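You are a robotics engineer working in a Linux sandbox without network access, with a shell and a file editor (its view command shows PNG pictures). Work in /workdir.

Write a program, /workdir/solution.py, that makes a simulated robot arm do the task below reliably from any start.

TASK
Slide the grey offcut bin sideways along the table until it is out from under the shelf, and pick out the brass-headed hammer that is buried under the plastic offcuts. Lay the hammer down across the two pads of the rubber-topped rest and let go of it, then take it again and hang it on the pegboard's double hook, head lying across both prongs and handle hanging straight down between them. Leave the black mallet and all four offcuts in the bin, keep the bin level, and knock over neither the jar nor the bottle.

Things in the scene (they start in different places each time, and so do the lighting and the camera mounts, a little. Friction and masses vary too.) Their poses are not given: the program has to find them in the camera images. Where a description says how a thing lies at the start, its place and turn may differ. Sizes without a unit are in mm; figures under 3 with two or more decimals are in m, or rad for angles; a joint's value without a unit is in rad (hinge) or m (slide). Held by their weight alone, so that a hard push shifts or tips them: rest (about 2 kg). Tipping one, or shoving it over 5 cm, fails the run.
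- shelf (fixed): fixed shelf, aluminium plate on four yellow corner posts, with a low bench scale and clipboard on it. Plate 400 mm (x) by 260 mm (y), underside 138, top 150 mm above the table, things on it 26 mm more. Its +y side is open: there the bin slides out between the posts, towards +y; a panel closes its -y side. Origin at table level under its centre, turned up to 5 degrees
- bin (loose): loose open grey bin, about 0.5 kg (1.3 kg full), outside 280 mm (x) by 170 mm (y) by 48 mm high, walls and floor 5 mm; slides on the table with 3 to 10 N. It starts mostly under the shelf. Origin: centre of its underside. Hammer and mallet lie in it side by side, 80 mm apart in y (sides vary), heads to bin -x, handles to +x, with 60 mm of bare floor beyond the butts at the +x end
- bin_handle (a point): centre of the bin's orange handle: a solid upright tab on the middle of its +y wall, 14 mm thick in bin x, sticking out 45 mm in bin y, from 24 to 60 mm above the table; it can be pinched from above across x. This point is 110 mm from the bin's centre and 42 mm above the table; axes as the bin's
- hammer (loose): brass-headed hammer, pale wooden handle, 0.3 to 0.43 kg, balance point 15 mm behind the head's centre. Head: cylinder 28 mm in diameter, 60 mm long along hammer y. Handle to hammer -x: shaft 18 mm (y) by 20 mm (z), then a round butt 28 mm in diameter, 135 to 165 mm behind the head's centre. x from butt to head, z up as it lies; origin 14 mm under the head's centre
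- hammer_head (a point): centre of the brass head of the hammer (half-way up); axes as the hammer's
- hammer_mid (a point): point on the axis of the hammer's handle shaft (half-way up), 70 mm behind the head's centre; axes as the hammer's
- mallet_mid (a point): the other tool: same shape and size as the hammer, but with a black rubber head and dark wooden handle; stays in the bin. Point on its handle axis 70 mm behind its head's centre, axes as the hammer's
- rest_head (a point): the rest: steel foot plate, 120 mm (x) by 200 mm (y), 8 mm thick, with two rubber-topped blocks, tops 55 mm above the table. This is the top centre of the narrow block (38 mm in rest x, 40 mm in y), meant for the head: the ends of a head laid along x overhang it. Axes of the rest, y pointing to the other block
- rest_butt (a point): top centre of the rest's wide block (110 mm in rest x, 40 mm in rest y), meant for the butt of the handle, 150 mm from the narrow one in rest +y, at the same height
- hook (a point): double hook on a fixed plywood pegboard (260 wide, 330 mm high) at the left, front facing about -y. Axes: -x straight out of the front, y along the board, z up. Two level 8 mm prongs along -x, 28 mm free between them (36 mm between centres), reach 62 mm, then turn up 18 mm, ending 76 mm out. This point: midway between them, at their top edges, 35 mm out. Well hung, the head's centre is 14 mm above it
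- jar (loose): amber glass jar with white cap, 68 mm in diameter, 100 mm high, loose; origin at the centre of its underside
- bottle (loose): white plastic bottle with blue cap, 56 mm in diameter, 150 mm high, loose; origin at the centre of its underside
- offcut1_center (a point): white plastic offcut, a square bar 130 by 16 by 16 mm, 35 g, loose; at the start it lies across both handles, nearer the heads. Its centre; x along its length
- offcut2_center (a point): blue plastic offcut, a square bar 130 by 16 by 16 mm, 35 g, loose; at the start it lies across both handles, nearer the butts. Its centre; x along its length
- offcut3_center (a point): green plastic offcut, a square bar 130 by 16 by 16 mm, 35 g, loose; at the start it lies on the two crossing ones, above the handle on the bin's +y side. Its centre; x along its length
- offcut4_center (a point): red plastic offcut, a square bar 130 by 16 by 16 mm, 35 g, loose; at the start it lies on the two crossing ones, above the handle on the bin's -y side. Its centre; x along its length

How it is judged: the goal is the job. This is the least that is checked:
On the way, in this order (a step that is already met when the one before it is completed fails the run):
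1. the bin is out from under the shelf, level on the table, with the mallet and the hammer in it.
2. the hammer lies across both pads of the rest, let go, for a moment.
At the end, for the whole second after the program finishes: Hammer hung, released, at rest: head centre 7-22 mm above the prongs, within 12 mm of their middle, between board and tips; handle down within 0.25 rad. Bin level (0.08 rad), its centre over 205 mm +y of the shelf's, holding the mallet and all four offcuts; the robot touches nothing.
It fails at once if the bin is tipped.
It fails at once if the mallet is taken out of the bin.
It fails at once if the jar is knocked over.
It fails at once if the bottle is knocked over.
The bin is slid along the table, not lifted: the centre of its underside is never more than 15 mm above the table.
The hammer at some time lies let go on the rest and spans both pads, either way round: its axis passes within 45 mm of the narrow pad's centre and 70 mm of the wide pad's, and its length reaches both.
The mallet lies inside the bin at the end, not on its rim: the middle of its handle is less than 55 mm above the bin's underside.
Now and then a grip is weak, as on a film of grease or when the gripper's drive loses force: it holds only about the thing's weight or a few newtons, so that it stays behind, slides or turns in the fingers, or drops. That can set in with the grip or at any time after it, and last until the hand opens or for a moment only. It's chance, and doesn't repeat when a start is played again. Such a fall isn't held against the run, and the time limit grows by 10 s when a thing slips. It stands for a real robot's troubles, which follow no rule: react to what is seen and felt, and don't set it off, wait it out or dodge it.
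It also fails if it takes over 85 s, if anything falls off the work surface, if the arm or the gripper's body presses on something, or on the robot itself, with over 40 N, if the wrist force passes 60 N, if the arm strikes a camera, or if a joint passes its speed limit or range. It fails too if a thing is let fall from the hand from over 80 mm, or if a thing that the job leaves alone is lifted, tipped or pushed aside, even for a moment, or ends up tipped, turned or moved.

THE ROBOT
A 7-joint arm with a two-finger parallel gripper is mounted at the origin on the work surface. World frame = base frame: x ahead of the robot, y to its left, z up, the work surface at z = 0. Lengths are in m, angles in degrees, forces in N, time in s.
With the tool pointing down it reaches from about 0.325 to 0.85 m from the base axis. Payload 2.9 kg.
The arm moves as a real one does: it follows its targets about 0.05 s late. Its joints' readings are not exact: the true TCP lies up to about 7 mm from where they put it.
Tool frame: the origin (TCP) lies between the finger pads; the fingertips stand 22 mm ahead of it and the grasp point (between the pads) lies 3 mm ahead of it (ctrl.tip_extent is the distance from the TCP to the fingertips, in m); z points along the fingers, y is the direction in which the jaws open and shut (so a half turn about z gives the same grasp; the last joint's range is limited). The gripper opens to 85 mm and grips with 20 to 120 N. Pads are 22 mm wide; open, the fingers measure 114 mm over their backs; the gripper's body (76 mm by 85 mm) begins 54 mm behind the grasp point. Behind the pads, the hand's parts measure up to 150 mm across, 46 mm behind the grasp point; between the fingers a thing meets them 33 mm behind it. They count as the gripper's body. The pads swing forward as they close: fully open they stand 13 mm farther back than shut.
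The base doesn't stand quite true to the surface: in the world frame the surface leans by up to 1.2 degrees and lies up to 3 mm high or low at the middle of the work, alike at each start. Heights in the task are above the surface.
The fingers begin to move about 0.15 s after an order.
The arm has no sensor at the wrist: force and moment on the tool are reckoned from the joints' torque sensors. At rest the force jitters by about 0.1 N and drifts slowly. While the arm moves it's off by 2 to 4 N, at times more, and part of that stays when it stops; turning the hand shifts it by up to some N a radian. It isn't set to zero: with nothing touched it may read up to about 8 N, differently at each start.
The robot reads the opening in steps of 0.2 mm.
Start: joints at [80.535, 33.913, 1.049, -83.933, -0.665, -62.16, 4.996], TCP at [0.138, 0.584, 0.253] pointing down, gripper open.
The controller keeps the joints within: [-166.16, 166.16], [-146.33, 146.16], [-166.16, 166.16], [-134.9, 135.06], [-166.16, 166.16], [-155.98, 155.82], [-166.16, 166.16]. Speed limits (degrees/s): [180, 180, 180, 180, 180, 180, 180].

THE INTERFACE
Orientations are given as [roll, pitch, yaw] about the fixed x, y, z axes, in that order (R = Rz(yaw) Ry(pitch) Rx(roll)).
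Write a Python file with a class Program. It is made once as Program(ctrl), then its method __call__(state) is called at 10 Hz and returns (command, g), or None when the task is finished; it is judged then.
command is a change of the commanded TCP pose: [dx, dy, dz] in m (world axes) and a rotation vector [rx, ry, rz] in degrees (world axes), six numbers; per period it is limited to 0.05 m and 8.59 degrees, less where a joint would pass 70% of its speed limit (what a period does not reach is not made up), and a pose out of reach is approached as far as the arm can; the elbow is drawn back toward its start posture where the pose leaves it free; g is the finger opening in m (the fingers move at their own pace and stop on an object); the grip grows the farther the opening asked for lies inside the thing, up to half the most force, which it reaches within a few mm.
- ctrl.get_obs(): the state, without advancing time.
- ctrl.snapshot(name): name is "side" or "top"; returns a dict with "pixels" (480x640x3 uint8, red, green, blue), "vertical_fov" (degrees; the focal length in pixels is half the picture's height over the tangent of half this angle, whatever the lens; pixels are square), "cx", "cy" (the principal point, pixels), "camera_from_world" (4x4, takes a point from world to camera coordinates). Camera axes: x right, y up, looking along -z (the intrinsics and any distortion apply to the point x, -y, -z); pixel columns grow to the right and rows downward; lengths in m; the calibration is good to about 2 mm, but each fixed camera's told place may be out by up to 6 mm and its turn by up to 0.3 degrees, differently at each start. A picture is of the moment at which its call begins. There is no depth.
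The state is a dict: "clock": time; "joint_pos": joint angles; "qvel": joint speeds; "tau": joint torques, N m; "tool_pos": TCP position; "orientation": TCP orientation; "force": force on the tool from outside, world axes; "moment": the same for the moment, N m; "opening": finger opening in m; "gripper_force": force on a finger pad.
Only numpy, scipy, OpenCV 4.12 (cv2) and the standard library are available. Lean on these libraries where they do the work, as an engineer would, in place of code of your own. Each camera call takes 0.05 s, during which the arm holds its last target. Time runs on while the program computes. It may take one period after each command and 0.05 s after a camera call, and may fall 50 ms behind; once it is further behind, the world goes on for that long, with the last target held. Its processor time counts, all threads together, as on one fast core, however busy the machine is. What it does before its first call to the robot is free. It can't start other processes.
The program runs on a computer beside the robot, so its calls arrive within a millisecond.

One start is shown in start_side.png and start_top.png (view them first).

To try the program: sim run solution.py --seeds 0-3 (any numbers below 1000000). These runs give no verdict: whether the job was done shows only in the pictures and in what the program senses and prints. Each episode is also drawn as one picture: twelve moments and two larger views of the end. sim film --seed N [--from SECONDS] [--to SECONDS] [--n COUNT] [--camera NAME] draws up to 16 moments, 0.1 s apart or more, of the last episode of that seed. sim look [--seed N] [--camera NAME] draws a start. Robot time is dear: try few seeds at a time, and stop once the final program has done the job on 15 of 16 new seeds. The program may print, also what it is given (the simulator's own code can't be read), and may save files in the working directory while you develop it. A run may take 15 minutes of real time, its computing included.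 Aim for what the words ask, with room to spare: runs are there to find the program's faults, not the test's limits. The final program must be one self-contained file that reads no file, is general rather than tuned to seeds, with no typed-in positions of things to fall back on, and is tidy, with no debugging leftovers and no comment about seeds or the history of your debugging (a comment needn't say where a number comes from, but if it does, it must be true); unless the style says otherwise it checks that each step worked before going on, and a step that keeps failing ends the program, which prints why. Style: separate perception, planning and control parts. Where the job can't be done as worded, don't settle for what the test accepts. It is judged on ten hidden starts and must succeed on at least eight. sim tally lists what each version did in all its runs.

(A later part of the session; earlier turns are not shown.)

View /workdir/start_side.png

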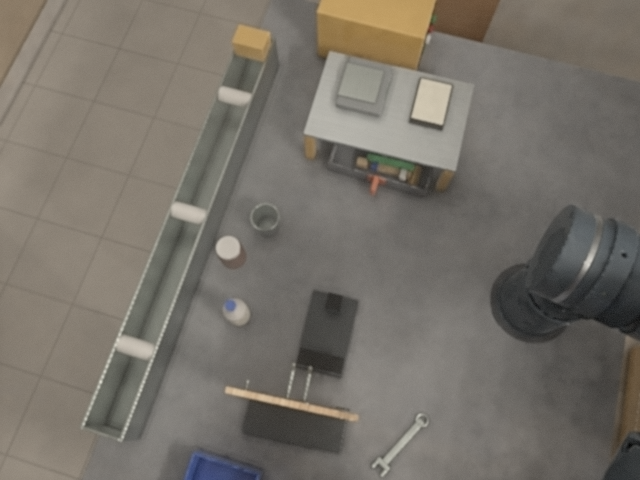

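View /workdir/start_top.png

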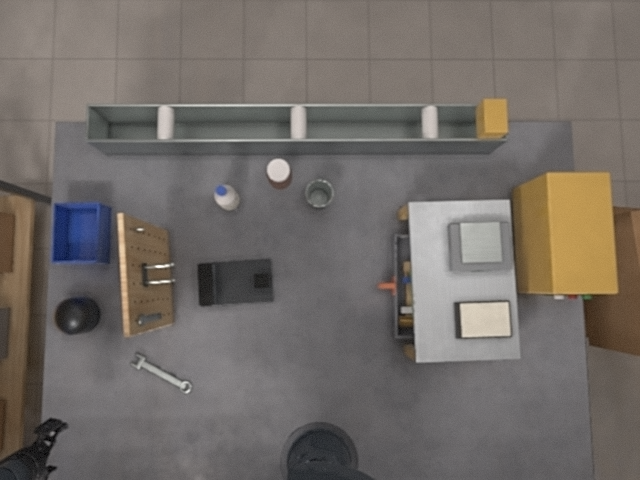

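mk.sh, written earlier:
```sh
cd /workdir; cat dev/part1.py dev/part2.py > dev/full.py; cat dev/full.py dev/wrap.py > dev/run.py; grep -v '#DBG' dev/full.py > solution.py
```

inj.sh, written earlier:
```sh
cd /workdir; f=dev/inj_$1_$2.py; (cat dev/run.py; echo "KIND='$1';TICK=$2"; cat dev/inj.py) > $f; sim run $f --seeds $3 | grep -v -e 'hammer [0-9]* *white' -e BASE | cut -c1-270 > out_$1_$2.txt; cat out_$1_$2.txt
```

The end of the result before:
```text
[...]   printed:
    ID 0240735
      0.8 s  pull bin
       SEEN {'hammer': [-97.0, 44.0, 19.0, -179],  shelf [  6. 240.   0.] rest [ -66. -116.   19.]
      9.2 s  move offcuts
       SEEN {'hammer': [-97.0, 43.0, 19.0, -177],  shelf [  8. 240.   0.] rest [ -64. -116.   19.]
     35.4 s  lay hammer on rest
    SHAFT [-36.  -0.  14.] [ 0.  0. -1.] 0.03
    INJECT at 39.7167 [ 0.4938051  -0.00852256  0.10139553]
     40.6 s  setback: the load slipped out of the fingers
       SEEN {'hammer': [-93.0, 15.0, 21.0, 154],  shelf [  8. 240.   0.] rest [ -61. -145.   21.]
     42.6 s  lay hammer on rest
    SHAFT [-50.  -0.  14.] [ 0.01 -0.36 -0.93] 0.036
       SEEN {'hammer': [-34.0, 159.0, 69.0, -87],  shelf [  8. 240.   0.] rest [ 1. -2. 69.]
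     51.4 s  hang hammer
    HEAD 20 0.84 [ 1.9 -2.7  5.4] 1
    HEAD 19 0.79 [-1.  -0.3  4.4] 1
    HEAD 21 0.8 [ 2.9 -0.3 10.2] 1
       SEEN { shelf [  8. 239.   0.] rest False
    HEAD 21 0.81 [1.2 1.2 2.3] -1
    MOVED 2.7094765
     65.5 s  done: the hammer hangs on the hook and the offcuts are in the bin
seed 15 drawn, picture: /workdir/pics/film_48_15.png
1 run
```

```bash
cd /workdir; wc -l dev/part1.py dev/part2.py solution.py; cat dev/part1.py
```

```bash
cd /workdir; sed -n 1,480p dev/part2.py
```

```bash
cd /workdir; sed -n '481,$p' dev/part2.py; cat dev/wrap.py dev/inj.sh dev/mk.sh
```

```text
   685 dev/part1.py
   686 dev/part2.py
  1361 solution.py
  2732 total
"""Pull the offcut bin out, dig out the brass hammer, lay it on the rest, hang it on the hook.

The four offcuts are restacked on the bare floor at the bin's +x end. The hammer is carried
to the rest by its shaft. There it is taken by the two ends of its head with the hand
leaning, so that about half a turn of the wrist leaves the handle hanging straight down.

Parts: models, perception, planning, control, and the task that ties them together.
Lengths are in m and angles in rad; z is the height above the table.
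"""
import itertools
from collections import Counter

import cv2
import numpy as np
from scipy.optimize import least_squares
from scipy.spatial.transform import Rotation, Slerp

cv2.setNumThreads(1)


class Failure(Exception):
    """The job cannot go on."""


class Setback(Exception):
    """A step went wrong; it may be tried again after a fresh look."""


# ======================================================================================
# Models: poses, and the shapes of the things in their own frames
# ======================================================================================

UP = np.array([0.0, 0.0, 1.0])
X, Y, Z, YAW, PITCH, ROLL = range(6)
PLANAR = (X, Y, YAW)


class Pose:
    """A frame, given by its origin and its rotation matrix."""

    def __init__(self, p, R):
        self.p, self.R = np.array(p, float), R

    @classmethod
    def at(cls, p, yaw=0.0, pitch=0.0, roll=0.0):
        return cls(p, Rotation.from_euler("ZYX", [yaw, pitch, roll]).as_matrix())

    @property
    def yaw(self):
        return np.arctan2(self.R[1, 0], self.R[0, 0])

    def __mul__(self, other):
        return Pose(self.to_world(other.p), self.R @ other.R)

    def inverse(self):
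        return Pose(-self.p @ self.R, self.R.T)

    def shifted(self, by):
        return Pose(self.p + by, self.R)

    def to_world(self, points):
        return np.asarray(points) @ self.R.T + self.p

    def to_local(self, points):
        return (np.asarray(points) - self.p) @ self.R


def box(x, y, z):
    """Corners of the box that spans three (low, high) ranges."""
    return np.array(list(itertools.product(x, y, z)), float)


def cylinder(axis, span, radius):
    """Corners of a twelve-sided prism along the x or the y axis."""
    angles = np.arange(12) * np.pi / 6
    points = np.array([(s, radius * np.cos(a), radius * np.sin(a)) for s in span for a in angles])
    return points if axis == X else points[:, [1, 0, 2]]


def circle(radius, z, count):
    angles = np.arange(count) * 2 * np.pi / count
    return np.c_[radius * np.cos(angles), radius * np.sin(angles), np.full(count, z)]


def surface(solids, step=0.004):
    """Points all over the faces of the solids' bounding boxes."""
    clouds = []
    for solid in solids:
        ticks = [np.linspace(low, high, int((high - low) / step) + 2)
                 for low, high in zip(solid.min(0), solid.max(0))]
        points = np.stack(np.meshgrid(*ticks), -1).reshape(-1, 3)
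        clouds.append(points[((points == solid.min(0)) | (points == solid.max(0))).any(1)])
    return np.vstack(clouds)


def within(points, solids, margin=0.0):
    """Which points lie in any of the solids' bounding boxes, grown by the margin."""
    return np.any([((points > solid.min(0) - margin) & (points < solid.max(0) + margin)).all(-1)
                   for solid in solids], axis=0)


def wrap(angle, period=2 * np.pi):
    return (angle + period / 2) % period - period / 2


# The robot's own base, at the world's origin: the flange, and the column that hides part of it.
BASE_FLANGE = circle(0.109, 0.004, 48)
BASE_COLUMN = np.vstack([circle(0.085, 0.03, 12), circle(0.125, 0.3, 12)])

SHELF_PLATE = box((-0.2, 0.2), (-0.13, 0.13), (0.138, 0.150))
SHELF_BULK = box((-0.2, 0.2), (-0.13, 0.13), (0, 0.150))
SHELF_POSTS = [box(x, (0.1, 0.13), (0, 0.138)) for x in ((-0.2, -0.17), (0.17, 0.2))]

BIN_FLOOR, BIN_RIM = 0.005, 0.048
BIN_INSIDE = np.array([0.135, 0.080])
BIN_BULK = box((-0.14, 0.14), (-0.085, 0.085), (0, BIN_RIM))
BIN_RIM_LINE = box((-0.1375, 0.1375), (-0.0825, 0.0825), (BIN_RIM,))
BIN_WALLS = ([box((-0.14, 0.14), y, (0, BIN_RIM)) for y in ((-0.085, -0.08), (0.08, 0.085))]
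             + [box(x, (-0.085, 0.085), (0, BIN_RIM)) for x in ((-0.14, -0.135), (0.135, 0.14))])
TAB_WIDTH = 0.014
TAB = box((-0.007, 0.007), (0.085, 0.130), (0.024, 0.060))

BAR_NAMES = ("white", "blue", "green", "red")
BAR_WIDTH = 0.016
BAR = box((-0.065, 0.065), (-0.008, 0.008), (-0.008, 0.008))

# Hammer and mallet: origin at the centre of the head, handle along -x.
HEAD_RADIUS, HEAD_LENGTH, SHAFT_WIDTH = 0.014, 0.060, 0.018
HEAD = cylinder(Y, (-0.03, 0.03), HEAD_RADIUS)
SHAFT = box((-0.135, -0.012), (-0.009, 0.009), (-0.01, 0.01))
BUTT = cylinder(X, (-0.165, -0.135), 0.014)
HAMMER = [HEAD, SHAFT, BUTT]
BUTT_CENTRE = np.array([-0.15, 0.0, 0.0])

# Rest: origin on the table under the narrow block.
REST_TOP = 0.055
REST = [box((-0.06, 0.06), (-0.025, 0.175), (0, 0.008)),
        box((-0.019, 0.019), (-0.02, 0.02), (0.008, REST_TOP)),
        box((-0.055, 0.055), (0.13, 0.17), (0.008, REST_TOP))]

# Pegboard: origin on the table under the middle of its front, which faces -x.
BOARD = box((0, 0.013), (-0.13, 0.13), (0, 0.33))
PRONG_TOP = 0.222
HOOK_BULK = box((-0.076, 0), (-0.022, 0.022), (PRONG_TOP - 0.008, PRONG_TOP + 0.018))

# Room given to the jar, the bottle and the cup, below the centre of the top.
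VESSEL_NAMES = ("near vessel", "far vessel", "bottle")
VESSEL_RADIUS = 0.036
VESSEL = box((-0.033, 0.033), (-0.033, 0.033), (-0.1, 0))

SOLIDS = {"hammer": HAMMER, "mallet": HAMMER, **dict.fromkeys(BAR_NAMES, [BAR])}
BALANCE_POINT = {"hammer": -0.015, **dict.fromkeys(BAR_NAMES, 0.0)}
SURFACES = {
    **{name: surface(solids) for name, solids in SOLIDS.items()},
    "bin": surface(BIN_WALLS + [TAB, box((-0.135, 0.135), (-0.08, 0.08), (BIN_FLOOR,))]),
    "rest": surface(REST, 0.005),
    "shelf": surface([SHELF_PLATE] + SHELF_POSTS, 0.01),
    "board": surface([BOARD, HOOK_BULK], 0.01),
    **dict.fromkeys(VESSEL_NAMES, np.vstack([circle(VESSEL_RADIUS, -k / 100, 24) for k in range(10)])),
}


def obstacles(scene, names):
    """World points on the named things; a scene maps the names of things to their poses."""
    return np.vstack([scene[name].to_world(SURFACES[name]) for name in names if name in scene])


def settle(name, pose, supports, slack=0.005):
    """The pose in which a slim thing, let down at this place, comes to lie on the supports.

    Supports within `slack` of its edges are taken to be beside it, not under it.
    """
    level = Pose.at(pose.p * [1, 1, 0], pose.yaw)
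    local = level.to_local(supports)
    along, heights = [], []
    for solid in SOLIDS[name]:
        inset = np.minimum(slack, np.ptp(solid[:, :2], axis=0) / 2 - 0.003)
        under = local[within(local[:, :2], [solid[:, :2]], -inset)]
        along += [under[:, X], solid[:, X]]
        heights += [under[:, Z] + solid[:, Z].max(), np.full(len(solid), solid[:, Z].max())]
    slopes = np.linspace(-0.8, 0.8, 81)
    lever = np.concatenate(along) - BALANCE_POINT[name]
    balance_heights = (np.concatenate(heights) - slopes[:, None] * lever).max(1)
    k = (balance_heights + 1e-4 * np.abs(slopes)).argmin()
    z = balance_heights[k] - slopes[k] * BALANCE_POINT[name]
    return Pose.at(level.p + z * UP, pose.yaw, -np.arctan(slopes[k]))


def is_in_bay(bin_pose, bar):
    """Whether a bar lies on the bare floor beyond the butts."""
    ends = bin_pose.to_local(bar.to_world([[-0.05, 0, 0], [0.05, 0, 0]]))
    return bool((ends[:, X] > 0.068).all() and (np.abs(ends[:, :2]) < BIN_INSIDE).all())


def overlap(scene, a, b):
    """Points along the top of thing a that, seen from above, lie within thing b."""
    spine = np.vstack([np.linspace([s[:, X].min(), y, s[:, Z].max()], [s[:, X].max(), y, s[:, Z].max()], 40)
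                       for s in SOLIDS[a] for y in (-0.003, 0.003)])
    spine = scene[a].to_world(spine)
    plan = Pose.at(scene[b].p, scene[b].yaw).to_local(spine)[:, :2]
    return spine[within(plan, [s[:, :2] for s in SOLIDS[b]], -0.002)]


# ======================================================================================
# Perception
# ======================================================================================

TABLE_IN_CAMERAS = -0.004  # height of the table in the cameras' world frame


class View:
    """One white-balanced picture with its projection; `shift` corrects the camera's place."""

    def __init__(self, shot, shift=np.zeros(3)):
        f = shot["pixels"].shape[0] / 2 / np.tan(np.radians(shot["vertical_fov"]) / 2)
        K = np.array([[f, 0, shot["cx"]], [0, f, shot["cy"]], [0, 0, 1]]) @ np.diag([1, -1, -1])
        self.P = K @ np.asarray(shot["camera_from_world"])[:3]
        self.P[:, 3] += self.P[:, :3] @ (TABLE_IN_CAMERAS * UP - shift)
        self.eye = -np.linalg.solve(self.P[:, :3], self.P[:, 3])
        table = np.median(shot["pixels"][160:400:6, 200:480:6].reshape(-1, 3), axis=0)
        self.r, self.g, self.b = (np.float32(120 / t) * c
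                                  for t, c in zip(table, cv2.split(shot["pixels"])))

    def project(self, points):
        h = points @ self.P[:, :3].T + self.P[:, 3]
        return h[..., :2] / h[..., 2:]

    def read(self, image, points):
        cols, rows = np.int32(np.round(self.project(points))).T
        return image[rows.clip(0, image.shape[0] - 1), cols.clip(0, image.shape[1] - 1)]

    def blank(self, image, solids):
        """A copy of the image with the given solids (world corners) painted out."""
        image = image.copy()
        for solid in solids:
            hull = cv2.convexHull(np.int32(np.round(self.project(solid))))
            cv2.fillConvexPoly(image, hull, 0)
            cv2.polylines(image, [hull], True, 0, 3)
        return image


# Colour measures: each is high on one kind of thing and near zero or below on the rest.
def grey(v):
    return (v.r + v.g + v.b) / 3


def plywood(v):
    return v.r - v.b


def orange(v):
    red, yellow = v.r - v.g, v.g - v.b
    return np.maximum(np.minimum(np.minimum(red, 3 * yellow), 3 * (red - yellow)), 0)


def brass_or_pale_wood(v):
    return np.maximum(np.minimum(np.minimum(v.r, v.g) - v.b, 4 * v.g - 2.5 * v.b - 1.5 * v.r), 0)


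def brass(v):
    return 100 * (v.r - v.b) / (grey(v) + 60)


def robot_paint(v):
    return 3 * (v.b - v.r) - grey(v)


def white(v):
    """Bright, colourless and slim, unlike glare on the table."""
    paleness = np.minimum(np.minimum(v.r, v.g), 3 * v.b - 2 * v.r)
    return cv2.morphologyEx(np.maximum(paleness, 90), cv2.MORPH_TOPHAT, np.ones((15, 15)))


COLOURS = {
    "hammer": lambda v: np.minimum(brass_or_pale_wood(v), 50),
    "white": white,
    "blue": lambda v: np.maximum(v.b - np.maximum(v.r, v.g), 0),
    "green": lambda v: np.maximum(v.g - np.maximum(v.r, v.b), 0),
    "red": lambda v: np.maximum(v.r - v.g - 2.5 * np.maximum(v.g - v.b, 0), 0),
}


class Grid:
    """A level patch of the world, on which pictures are laid out to scale."""

    def __init__(self, x, y, z, step):
        self.size = (round((x[1] - x[0]) / step), round((y[1] - y[0]) / step))
        self.M = np.array([[step, 0, x[0]], [0, step, y[0]], [0, 0, z], [0, 0, 1]])
        self.step = step

    def warp(self, view, image):
        return cv2.warpPerspective(np.float32(image), view.P @ self.M, self.size,
                                   flags=cv2.INTER_LINEAR | cv2.WARP_INVERSE_MAP)

    def slopes(self, view):
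        """Gradient of the log brightness along x and along y."""
        image = cv2.GaussianBlur(self.warp(view, np.log(grey(view) + 20)), (0, 0), 0.8)
        return [cv2.Sobel(image, cv2.CV_32F, *order) / 8 for order in ((1, 0), (0, 1))]

    def world(self, col, row):
        return np.stack([col, row, np.ones_like(col)], -1) @ self.M[:3].T

    def largest_blob(self, mask):
        count, labels, stats, _ = cv2.connectedComponentsWithStats(np.uint8(mask))
        if count < 2:
            return np.zeros((0, 3))
        rows, cols = np.nonzero(labels == 1 + stats[1:, cv2.CC_STAT_AREA].argmax())
        return self.world(cols, rows)


def search_rectangle(views, grid, size, yaws, dark):
    """Coarse pose of the level rectangle whose sides have the most edge support."""
    gradients = [grid.slopes(view) for view in views]
    half = np.array(size) / 2 / grid.step
    best = (-np.inf, None)
    for yaw in yaws:
        axes = Pose.at(np.zeros(3), yaw).R[:2, :2].T
        centre = np.ceil(np.abs(axes.T) @ half).astype(int) + 1
        score = 0
        for i, axis in enumerate(axes):
            slopes = [np.tanh((gx * axis[0] + gy * axis[1]) / 0.04) for gx, gy in gradients]
            kernel = np.zeros(2 * centre[::-1] + 1, np.float32)
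            for side in (-1, 1):
                middle, along = centre + side * half[i] * axis, half[1 - i] * axes[1 - i]
                ends = np.int32(np.round([middle - along, middle + along]))
                cv2.polylines(kernel, [ends], False, side if dark else 1)
            support = np.float32(sum(slopes if dark else map(np.abs, slopes)))
            score = score + cv2.matchTemplate(support, kernel, cv2.TM_CCORR)
        _, value, _, (col, row) = cv2.minMaxLoc(score)
        if value > best[0]:
            best = (value, Pose.at(grid.world(col + centre[0], row + centre[1]), yaw))
    return best[1]


def search_shape(view, image, grid, solids, yaws):
    """Coarse level pose at which a slim shape best stands out from its surroundings."""
    patch = cv2.GaussianBlur(grid.warp(view, image), (0, 0), 0.7)
    best = (0.0, None)
    for yaw in yaws:
        turn = Pose.at(np.zeros(3), yaw)
        plans = [turn.to_world(solid)[:, :2] / grid.step for solid in solids]
        anchor = np.ceil(-np.vstack(plans).min(0)).astype(int) + 4
        shape = np.zeros((anchor + np.vstack(plans).max(0) + 5).astype(int)[::-1], np.float32)
        for plan in plans:
            corners = cv2.convexHull(np.int32((plan + anchor) * 16))
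            cv2.fillConvexPoly(shape, corners, 1, shift=4)
        halo = cv2.dilate(shape, np.ones((7, 7))) - shape
        score = cv2.filter2D(patch, -1, shape / shape.sum() - halo / halo.sum(),
                             anchor=tuple(anchor), borderType=cv2.BORDER_CONSTANT)
        _, value, _, (col, row) = cv2.minMaxLoc(score)
        if value > best[0]:
            best = (value, Pose.at(grid.world(col, row), yaw))
    return best


def outline(view, solids, pose, hidden_by):
    """Points (in the thing's frame) on its visible outline, and their outward image normals."""
    corners = [view.project(s) for s in [pose.to_world(s) for s in solids] + list(hidden_by)]
    rings = [cv2.convexHull(np.float32(uv), returnPoints=False)[:, 0] for uv in corners]
    sides = [uv[np.roll(ring, -1)] - uv[ring] for uv, ring in zip(corners, rings)]
    lengths = [np.linalg.norm(side, axis=1) for side in sides]
    outward = [side[:, ::-1] * [1, -1] / n[:, None] for side, n in zip(sides, lengths)]
< truncated lines 367-433 >
...)))
            total += len(strength)
        if sum(len(match[1]) for match in matches) < 10:
            return pose, 0.0
        result = least_squares(misfit, np.zeros(len(free)), args=(pose, matches), loss="cauchy",
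                               f_scale=reach / 4, x_scale="jac", max_nfev=5, ftol=1e-2)
        pose = moved(pose, result.x.clip(-2 / stiffness, 2 / stiffness))
    return pose, np.sum(np.abs(result.fun[:-len(free)]) < 0.9) / total


class Perception:
    """Finds the things with the two fixed cameras.

    The cameras' told poses are a little off. The survey measures how far the two disagree
    on the shelf, the rest and the pegboard; later looks split that difference between them.
    The error that they share shows in where they see the robot's base.
    """

    def __init__(self, ctrl):
        self.ctrl = ctrl
        self.disagreement = []  # (y, side camera's position less top camera's), y rising
        self.shift = np.zeros(3)

    def capture(self):
        return [self.ctrl.snapshot(name) for name in ("top", "side")]

    def views(self, shots, y):
        """Both views, registered to each other around the given y."""
        ys, gaps = zip(*self.disagreement)
        half = np.array([np.interp(y, ys, gap) for gap in np.transpose(gaps)]) / 2
        return [View(shots[0], self.shift + half), View(shots[1], self.shift - half)]

    def survey(self, shots):
        """The things that stay where they are."""
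        bases = [fit_outline([v], [robot_paint(v)], [BASE_FLANGE], Pose.at(np.zeros(3)), (X, Y), 1,
                             (6, 4, 2), [BASE_COLUMN]) for v in map(View, shots)]
        if min(share for _, share in bases) > 0.5:
            self.shift = -np.mean([pose.p for pose, _ in bases], axis=0)
        print("BASE", (self.shift * 1000).round(1), [round(q, 2) for _, q in bases]) #DBG
        views = [View(shot, self.shift) for shot in shots]
        shelf = search_rectangle(views, Grid((0.2, 0.88), (-0.58, -0.08), 0.15, 0.004),
                                 (0.4, 0.26), np.radians(np.arange(-6, 7, 2)), dark=False)
        shelf = self._locate("shelf", views, grey, [SHELF_PLATE], shelf, any_step)
        rest = search_rectangle(views, Grid((0.3, 0.76), (-0.02, 0.44), 0.02, 0.004),
                                (0.12, 0.2), np.radians(np.arange(-12, 13, 3)), dark=True)
        rest = self._locate("rest", views, lambda v: -grey(v), REST,
                            rest * Pose.at([0, -0.075, 0]), falling)
        board = self._locate("pegboard", views, plywood, [BOARD],
                             self._search_board(views[1]), falling)
        vessels = map(Pose.at, self._vessels(self.views(shots, 0.0)))
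        return {"shelf": shelf, "rest": rest, "board": board, **dict(zip(VESSEL_NAMES, vessels))}

    def _locate(self, name, views, colour, solids, guess, response):
        guess = guess.shifted(-guess.p[2] * UP)
        (top, top_share), (side, side_share) = (
            fit_outline([v], [colour(v)], solids, guess, PLANAR, 2, (7, 4, 2), response=response)
            for v in views)
        if min(top_share, side_share) < 0.35 or np.linalg.norm(side.p - top.p) > 0.025:
            raise Failure(f"cannot find the {name}")
        self.disagreement.append((top.p[1], side.p - top.p))
        return Pose.at((top.p + side.p) / 2, (top.yaw + side.yaw) / 2)

    @staticmethod
    def _search_board(view):
        """Coarse pose from the board's top edge, which this camera sees from above."""
        grid = Grid((0.22, 0.82), (0.3, 0.56), 0.33, 0.003)
        tint = grid.warp(view, plywood(view) / (grey(view) + 20))
        edge = grid.largest_blob(tint > np.percentile(tint, [50, 99.5]).mean())
        if len(edge) < 100:
            raise Failure("cannot find the pegboard")
        dx, dy, x, y = cv2.fitLine(np.float32(edge[:, :2]), cv2.DIST_L2, 0, 0.01, 0.01)[:, 0]
        return Pose.at([x, y - 0.006, 0], np.arctan(dy / dx) + np.pi / 2)

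    @staticmethod
    def _vessels(views):
        """Centres of the tops of the cup and the jar (by their round rims) and the bottle."""
        grid = Grid((0.55, 0.88), (-0.2, 0.38), 0.085, 0.0025)
        rows, cols = np.mgrid[-18:19, -18:19]
        ring = np.exp(-((np.hypot(rows, cols) * grid.step - 0.033) / 0.004) ** 2)
        bearing = 2 * np.arctan2(rows, cols)
        score = 0
        for gx, gy in map(grid.slopes, views):
            energy = gx * gx + gy * gy + 0.02 ** 2
            score = (score + cv2.filter2D((gx * gx - gy * gy) / energy, -1, ring * np.cos(bearing))
                     + cv2.filter2D(2 * gx * gy / energy, -1, ring * np.sin(bearing)))
        tops = []
        for _ in range(2):
            peak = cv2.minMaxLoc(score)[3]
            tops.append(grid.world(*peak) + 0.015 * UP)
            cv2.circle(score, peak, 20, 0, -1)
        grid = Grid((0.6, 0.88), (0.1, 0.38), 0.15, 0.0025)
        cap = grid.largest_blob(grid.warp(views[0], COLOURS["blue"](views[0])) > 25)
        return tops + ([cap.mean(0)] if len(cap) else [])

    def find_bin(self, shots, scene):
        """The bin, from its orange tab and then its rim."""
        shelf = scene["shelf"]
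        x, y, _ = shelf.p
        views = self.views(shots, y + 0.25)
        grid = Grid((x - 0.16, x + 0.16), (y + 0.13, y + 0.48), 0.055, 0.002)
        tints = [orange(v) for v in views]
        stub = [box((-0.007, 0.007), (-0.022, 0.022), (0,))]
        strength, tab = search_shape(views[0], tints[0], grid, stub, [shelf.yaw])
        if strength < 8:
            raise Failure("cannot find the bin's handle")
        greys, fits = [grey(v) for v in views], []
        for yaw in shelf.yaw + np.radians([-5, 0, 5]):
            guess = Pose.at(tab.p * [1, 1, 0], yaw) * Pose.at([0, -0.106, 0])
            hidden_by = [shelf.to_world(SHELF_PLATE), guess.to_world(TAB)]
            fits.append(fit_outline(views, greys, [BIN_RIM_LINE], guess, PLANAR, 2, (3, 3, 1.5),
                                    hidden_by, ridge))
        pose, share = max(fits, key=lambda fit: fit[1])
        if share < 0.3:
            raise Failure("cannot make out the bin's rim")
        if shelf.to_local(pose.p)[Y] < 0.2:  # little of the side walls shows under the shelf
            pose, _ = fit_outline(views, tints, [TAB], pose, (X,), 4, (3, 2), [pose.to_world(BIN_BULK)])
        return pose

    def find_loose_things(self, shots, scene):
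        """The scene with the offcuts and the hammer as they lie now; unseen ones are left out.

        Colour gives each one's place and turn. Its height and slope follow from what it
        lies on, and where two things cross, the one whose colour shows is the upper one.
        """
        views = self.views(shots, scene["bin"].p[Y])
        fixtures = [scene["board"].to_world(BOARD), scene["shelf"].to_world(SHELF_BULK),
                    scene["bin"].to_world(TAB)]
        fixtures += [scene[name].to_world(VESSEL) for name in VESSEL_NAMES if name in scene]
        images = {name: [v.blank(colour(v), fixtures) for v in views] for name, colour in COLOURS.items()}
        x, y, _ = scene["bin"].p
        around_bin = Grid((x - 0.24, x + 0.24), (y - 0.14, y + 0.2), 0.035, 0.004)
        searches = dict.fromkeys(BAR_NAMES, (around_bin, np.arange(18) * np.pi / 18))
        if "mallet" not in scene:  # the first look into the bin: nothing has been touched yet
            searches = {"hammer": (around_bin, scene["bin"].yaw + np.radians([175, 180, 185])), **searches}
        else:
            whole_table = Grid((0.22, 0.86), (-0.3, 0.48), 0.035, 0.005)
            searches = {"hammer": (whole_table, np.arange(36) * np.pi / 18), **searches}
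        laid = {name: pose for name, pose in scene.items() if name not in COLOURS}
        found = {}
        for name, (grid, yaws) in searches.items():
            strength, guess = search_shape(views[0], images[name][0], grid, SOLIDS[name], yaws)
            print("     ", name, round(strength), end="") #DBG
            stowed = name in BAR_NAMES and name in scene and is_in_bay(scene["bin"], scene[name])
            if stowed and (strength < 25 or is_in_bay(scene["bin"], guess)):
                laid[name] = scene[name]  # in the stack it may be hidden, but it is known
            elif strength > 3 and (grid is around_bin or self._handle_shows(views[0], images[name][0], guess)):
                found[name] = guess
        for name in (n for n in BAR_NAMES if n in found):
            found[name] = self._slide_to_ends(views[0], images[name][0], found, name)
        if "mallet" not in laid and "hammer" in found:  # it lies on the bin's other side
            x, y, _ = laid["bin"].to_local(found["hammer"].p)
            laid["mallet"] = laid["bin"] * Pose.at([x, -0.04 * np.sign(y), BIN_FLOOR + HEAD_RADIUS], np.pi)
        return self._stack(views, images, laid, found)

    @staticmethod
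    def _handle_shows(view, image, hammer):
        axis = hammer.to_world(np.linspace([-0.03, 0, 0], BUTT_CENTRE, 25))
        return np.mean(view.read(image, axis) > 7) > 0.4

    @staticmethod
    def _slide_to_ends(view, image, found, name):
        """Shift a bar along itself onto its colour, allowing for stretches that other bars hide."""
        along = np.linspace(-0.12, 0.12, 121)
        line = found[name].to_world(along[:, None] * [1, 0, 0])
        colour = view.read(image, line)
        evidence = np.minimum(colour / max(np.percentile(colour, 85), 1.0), 0.6)
        for other in (n for n in BAR_NAMES if n in found and n != name):
            hidden = within(found[other].to_local(line), [BAR], 0.005)
            evidence[hidden] = np.maximum(evidence[hidden], 0.3)
        best = along[np.convolve(evidence, np.ones(65), "same").argmax()]
        return found[name] * Pose.at([best, 0, 0])

    @staticmethod
    def _stack(views, images, laid, found):
        """Add the found things to the scene from the bottom up, refining each at its height."""
        def shows(name, points):
            usual = np.percentile(views[0].read(images[name][0], overlap(found, name, name)), 80)
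            return np.mean(views[0].read(images[name][0], points)) / max(usual, 1.0)

        covers = []  # (upper, lower); in doubt, the order in which they lie at the start
        for a, b in itertools.combinations(found, 2):
            crossing = np.vstack([overlap(found, a, b), overlap(found, b, a)])
            if len(crossing):
                covers.append((a, b) if shows(a, crossing) > shows(b, crossing) + 0.25 else (b, a))
        waiting, ground = list(found), ["bin", "rest", "mallet"] + [n for n in BAR_NAMES if n in laid]
        while waiting:
            name = min(waiting, key=lambda n: sum(up == n and low in waiting for up, low in covers))
            waiting.remove(name)
            below = [low for up, low in covers if up == name]
            supports = obstacles(laid, ground + below)
            hidden_by = [found[up].to_world(s) for up, low in covers if low == name for s in SOLIDS[up]]
            pose, _ = fit_outline(views[:1], images[name][:1], SOLIDS[name], found[name], PLANAR,
                                  3, (4, 3), hidden_by)
            # Near the edge of a support there are two heights; the two cameras agree on one.
            high, low = (settle(name, pose, supports, slack) for slack in (0.005, 0.014))
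            options = [high, low] if high.p[Z] - low.p[Z] > 0.006 else [high]
            fits = [fit_outline(views, images[name], SOLIDS[name], option, PLANAR, 3, (3, 2), hidden_by)
                    for option in options]
            best = np.argmax([share for _, share in fits])
            laid[name] = fits[best][0]
        return laid

    def find_rest(self, shots, scene):
        """The rest, which a falling thing may have shoved a little."""
        views = self.views(shots, scene["rest"].p[Y])
        pose, share = fit_outline(views, [-grey(v) for v in views], REST, scene["rest"], PLANAR, 2, (8, 4, 2))
        return pose if share > 0.5 else scene["rest"]

    def find_standing_hammer(self, shots, scene):
        """A hammer that has dropped onto its butt and stayed upright, or None."""
        view = self.views(shots, scene["board"].p[Y])[1]
        length = -BUTT[:, X].min()
        x, y, _ = scene["board"].p
        grid = Grid((x - 0.12, x + 0.12), (y - 0.28, y - 0.02), length, 0.003)
        strength, head = search_shape(view, brass(view), grid, [HEAD],
                                      scene["board"].yaw + np.radians(np.arange(-60, 61, 10)))
        if strength < 12:
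            return None
        rest = obstacles(scene, ["rest"])
        ground = rest[np.linalg.norm((rest - head.p)[:, :2], axis=1) < 0.01, Z].max(initial=0)
        guess = Pose.at(head.p + ground * UP, head.yaw, -np.pi / 2)
        seen = self.find_upright_hammer(shots, scene, guess)
        if seen is None or abs(seen[0][Z] - guess.p[Z]) > 0.02:
            return None
        return Pose([*seen[0][:2], guess.p[Z]], guess.R)

    def find_upright_hammer(self, shots, scene, expected):
        """A hammer near the hook: its head's centre and how far its handle leans to the board.

        Returns None if no head shows near the expected pose.
        """
        views = self.views(shots, scene["board"].p[Y])
        images = [brass(v) for v in views]
        x, y, z = expected.p
        heading = np.arctan2(-expected.R[X, Y], expected.R[Y, Y])
        grid = Grid((x - 0.06, x + 0.06), (y - 0.04, y + 0.04), z, 0.002)
        strength, guess = search_shape(views[1], images[1], grid, [HEAD], [heading])
        if strength < 12:
            return None
        head, share = fit_outline(views, images, [HEAD], Pose(guess.p, expected.R), (X, Y, Z), 3, (4, 3, 2))
        leans = np.radians(np.arange(0, 95, 2))
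        butts = head.to_world(BUTT_CENTRE[X] * np.c_[np.cos(leans), 0 * leans, np.sin(leans)])
        left, middle, right = (views[1].read(images[1], butts + side * head.R[:, Y])
                               for side in (-0.024, 0, 0.024))
        shows_wood = middle > np.minimum(left, right) + 7
        shows_wood |= np.linalg.norm(views[1].project(butts) - views[1].project(head.p), axis=1) < 8
        lean = leans[np.cumsum(shows_wood - 0.5).argmax()] - HEAD_RADIUS / -BUTT_CENTRE[X]
        print("HEAD", round(strength), round(share, 2), ((head.p - expected.p) @ scene["board"].R * 1000).round(1), round(np.degrees(lean))) #DBG
        return (head.p, max(lean, 0.0)) if share > 0.3 else None

    def handle_moved(self, before, after, hammer):
        """Whether the picture of a hanging hammer's butt has changed between two captures."""
        spot = hammer.to_world(surface([BUTT], 0.003) * [1, 1.5, 2])
        views = [self.views(shots, hammer.p[Y])[0] for shots in (before, after)]
        change = cv2.GaussianBlur(grey(views[1]) - grey(views[0]), (0, 0), 1.2)
        print("MOVED", np.ptp(views[0].read(change, spot))) #DBG
        return np.ptp(views[0].read(change, spot)) > 9
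```

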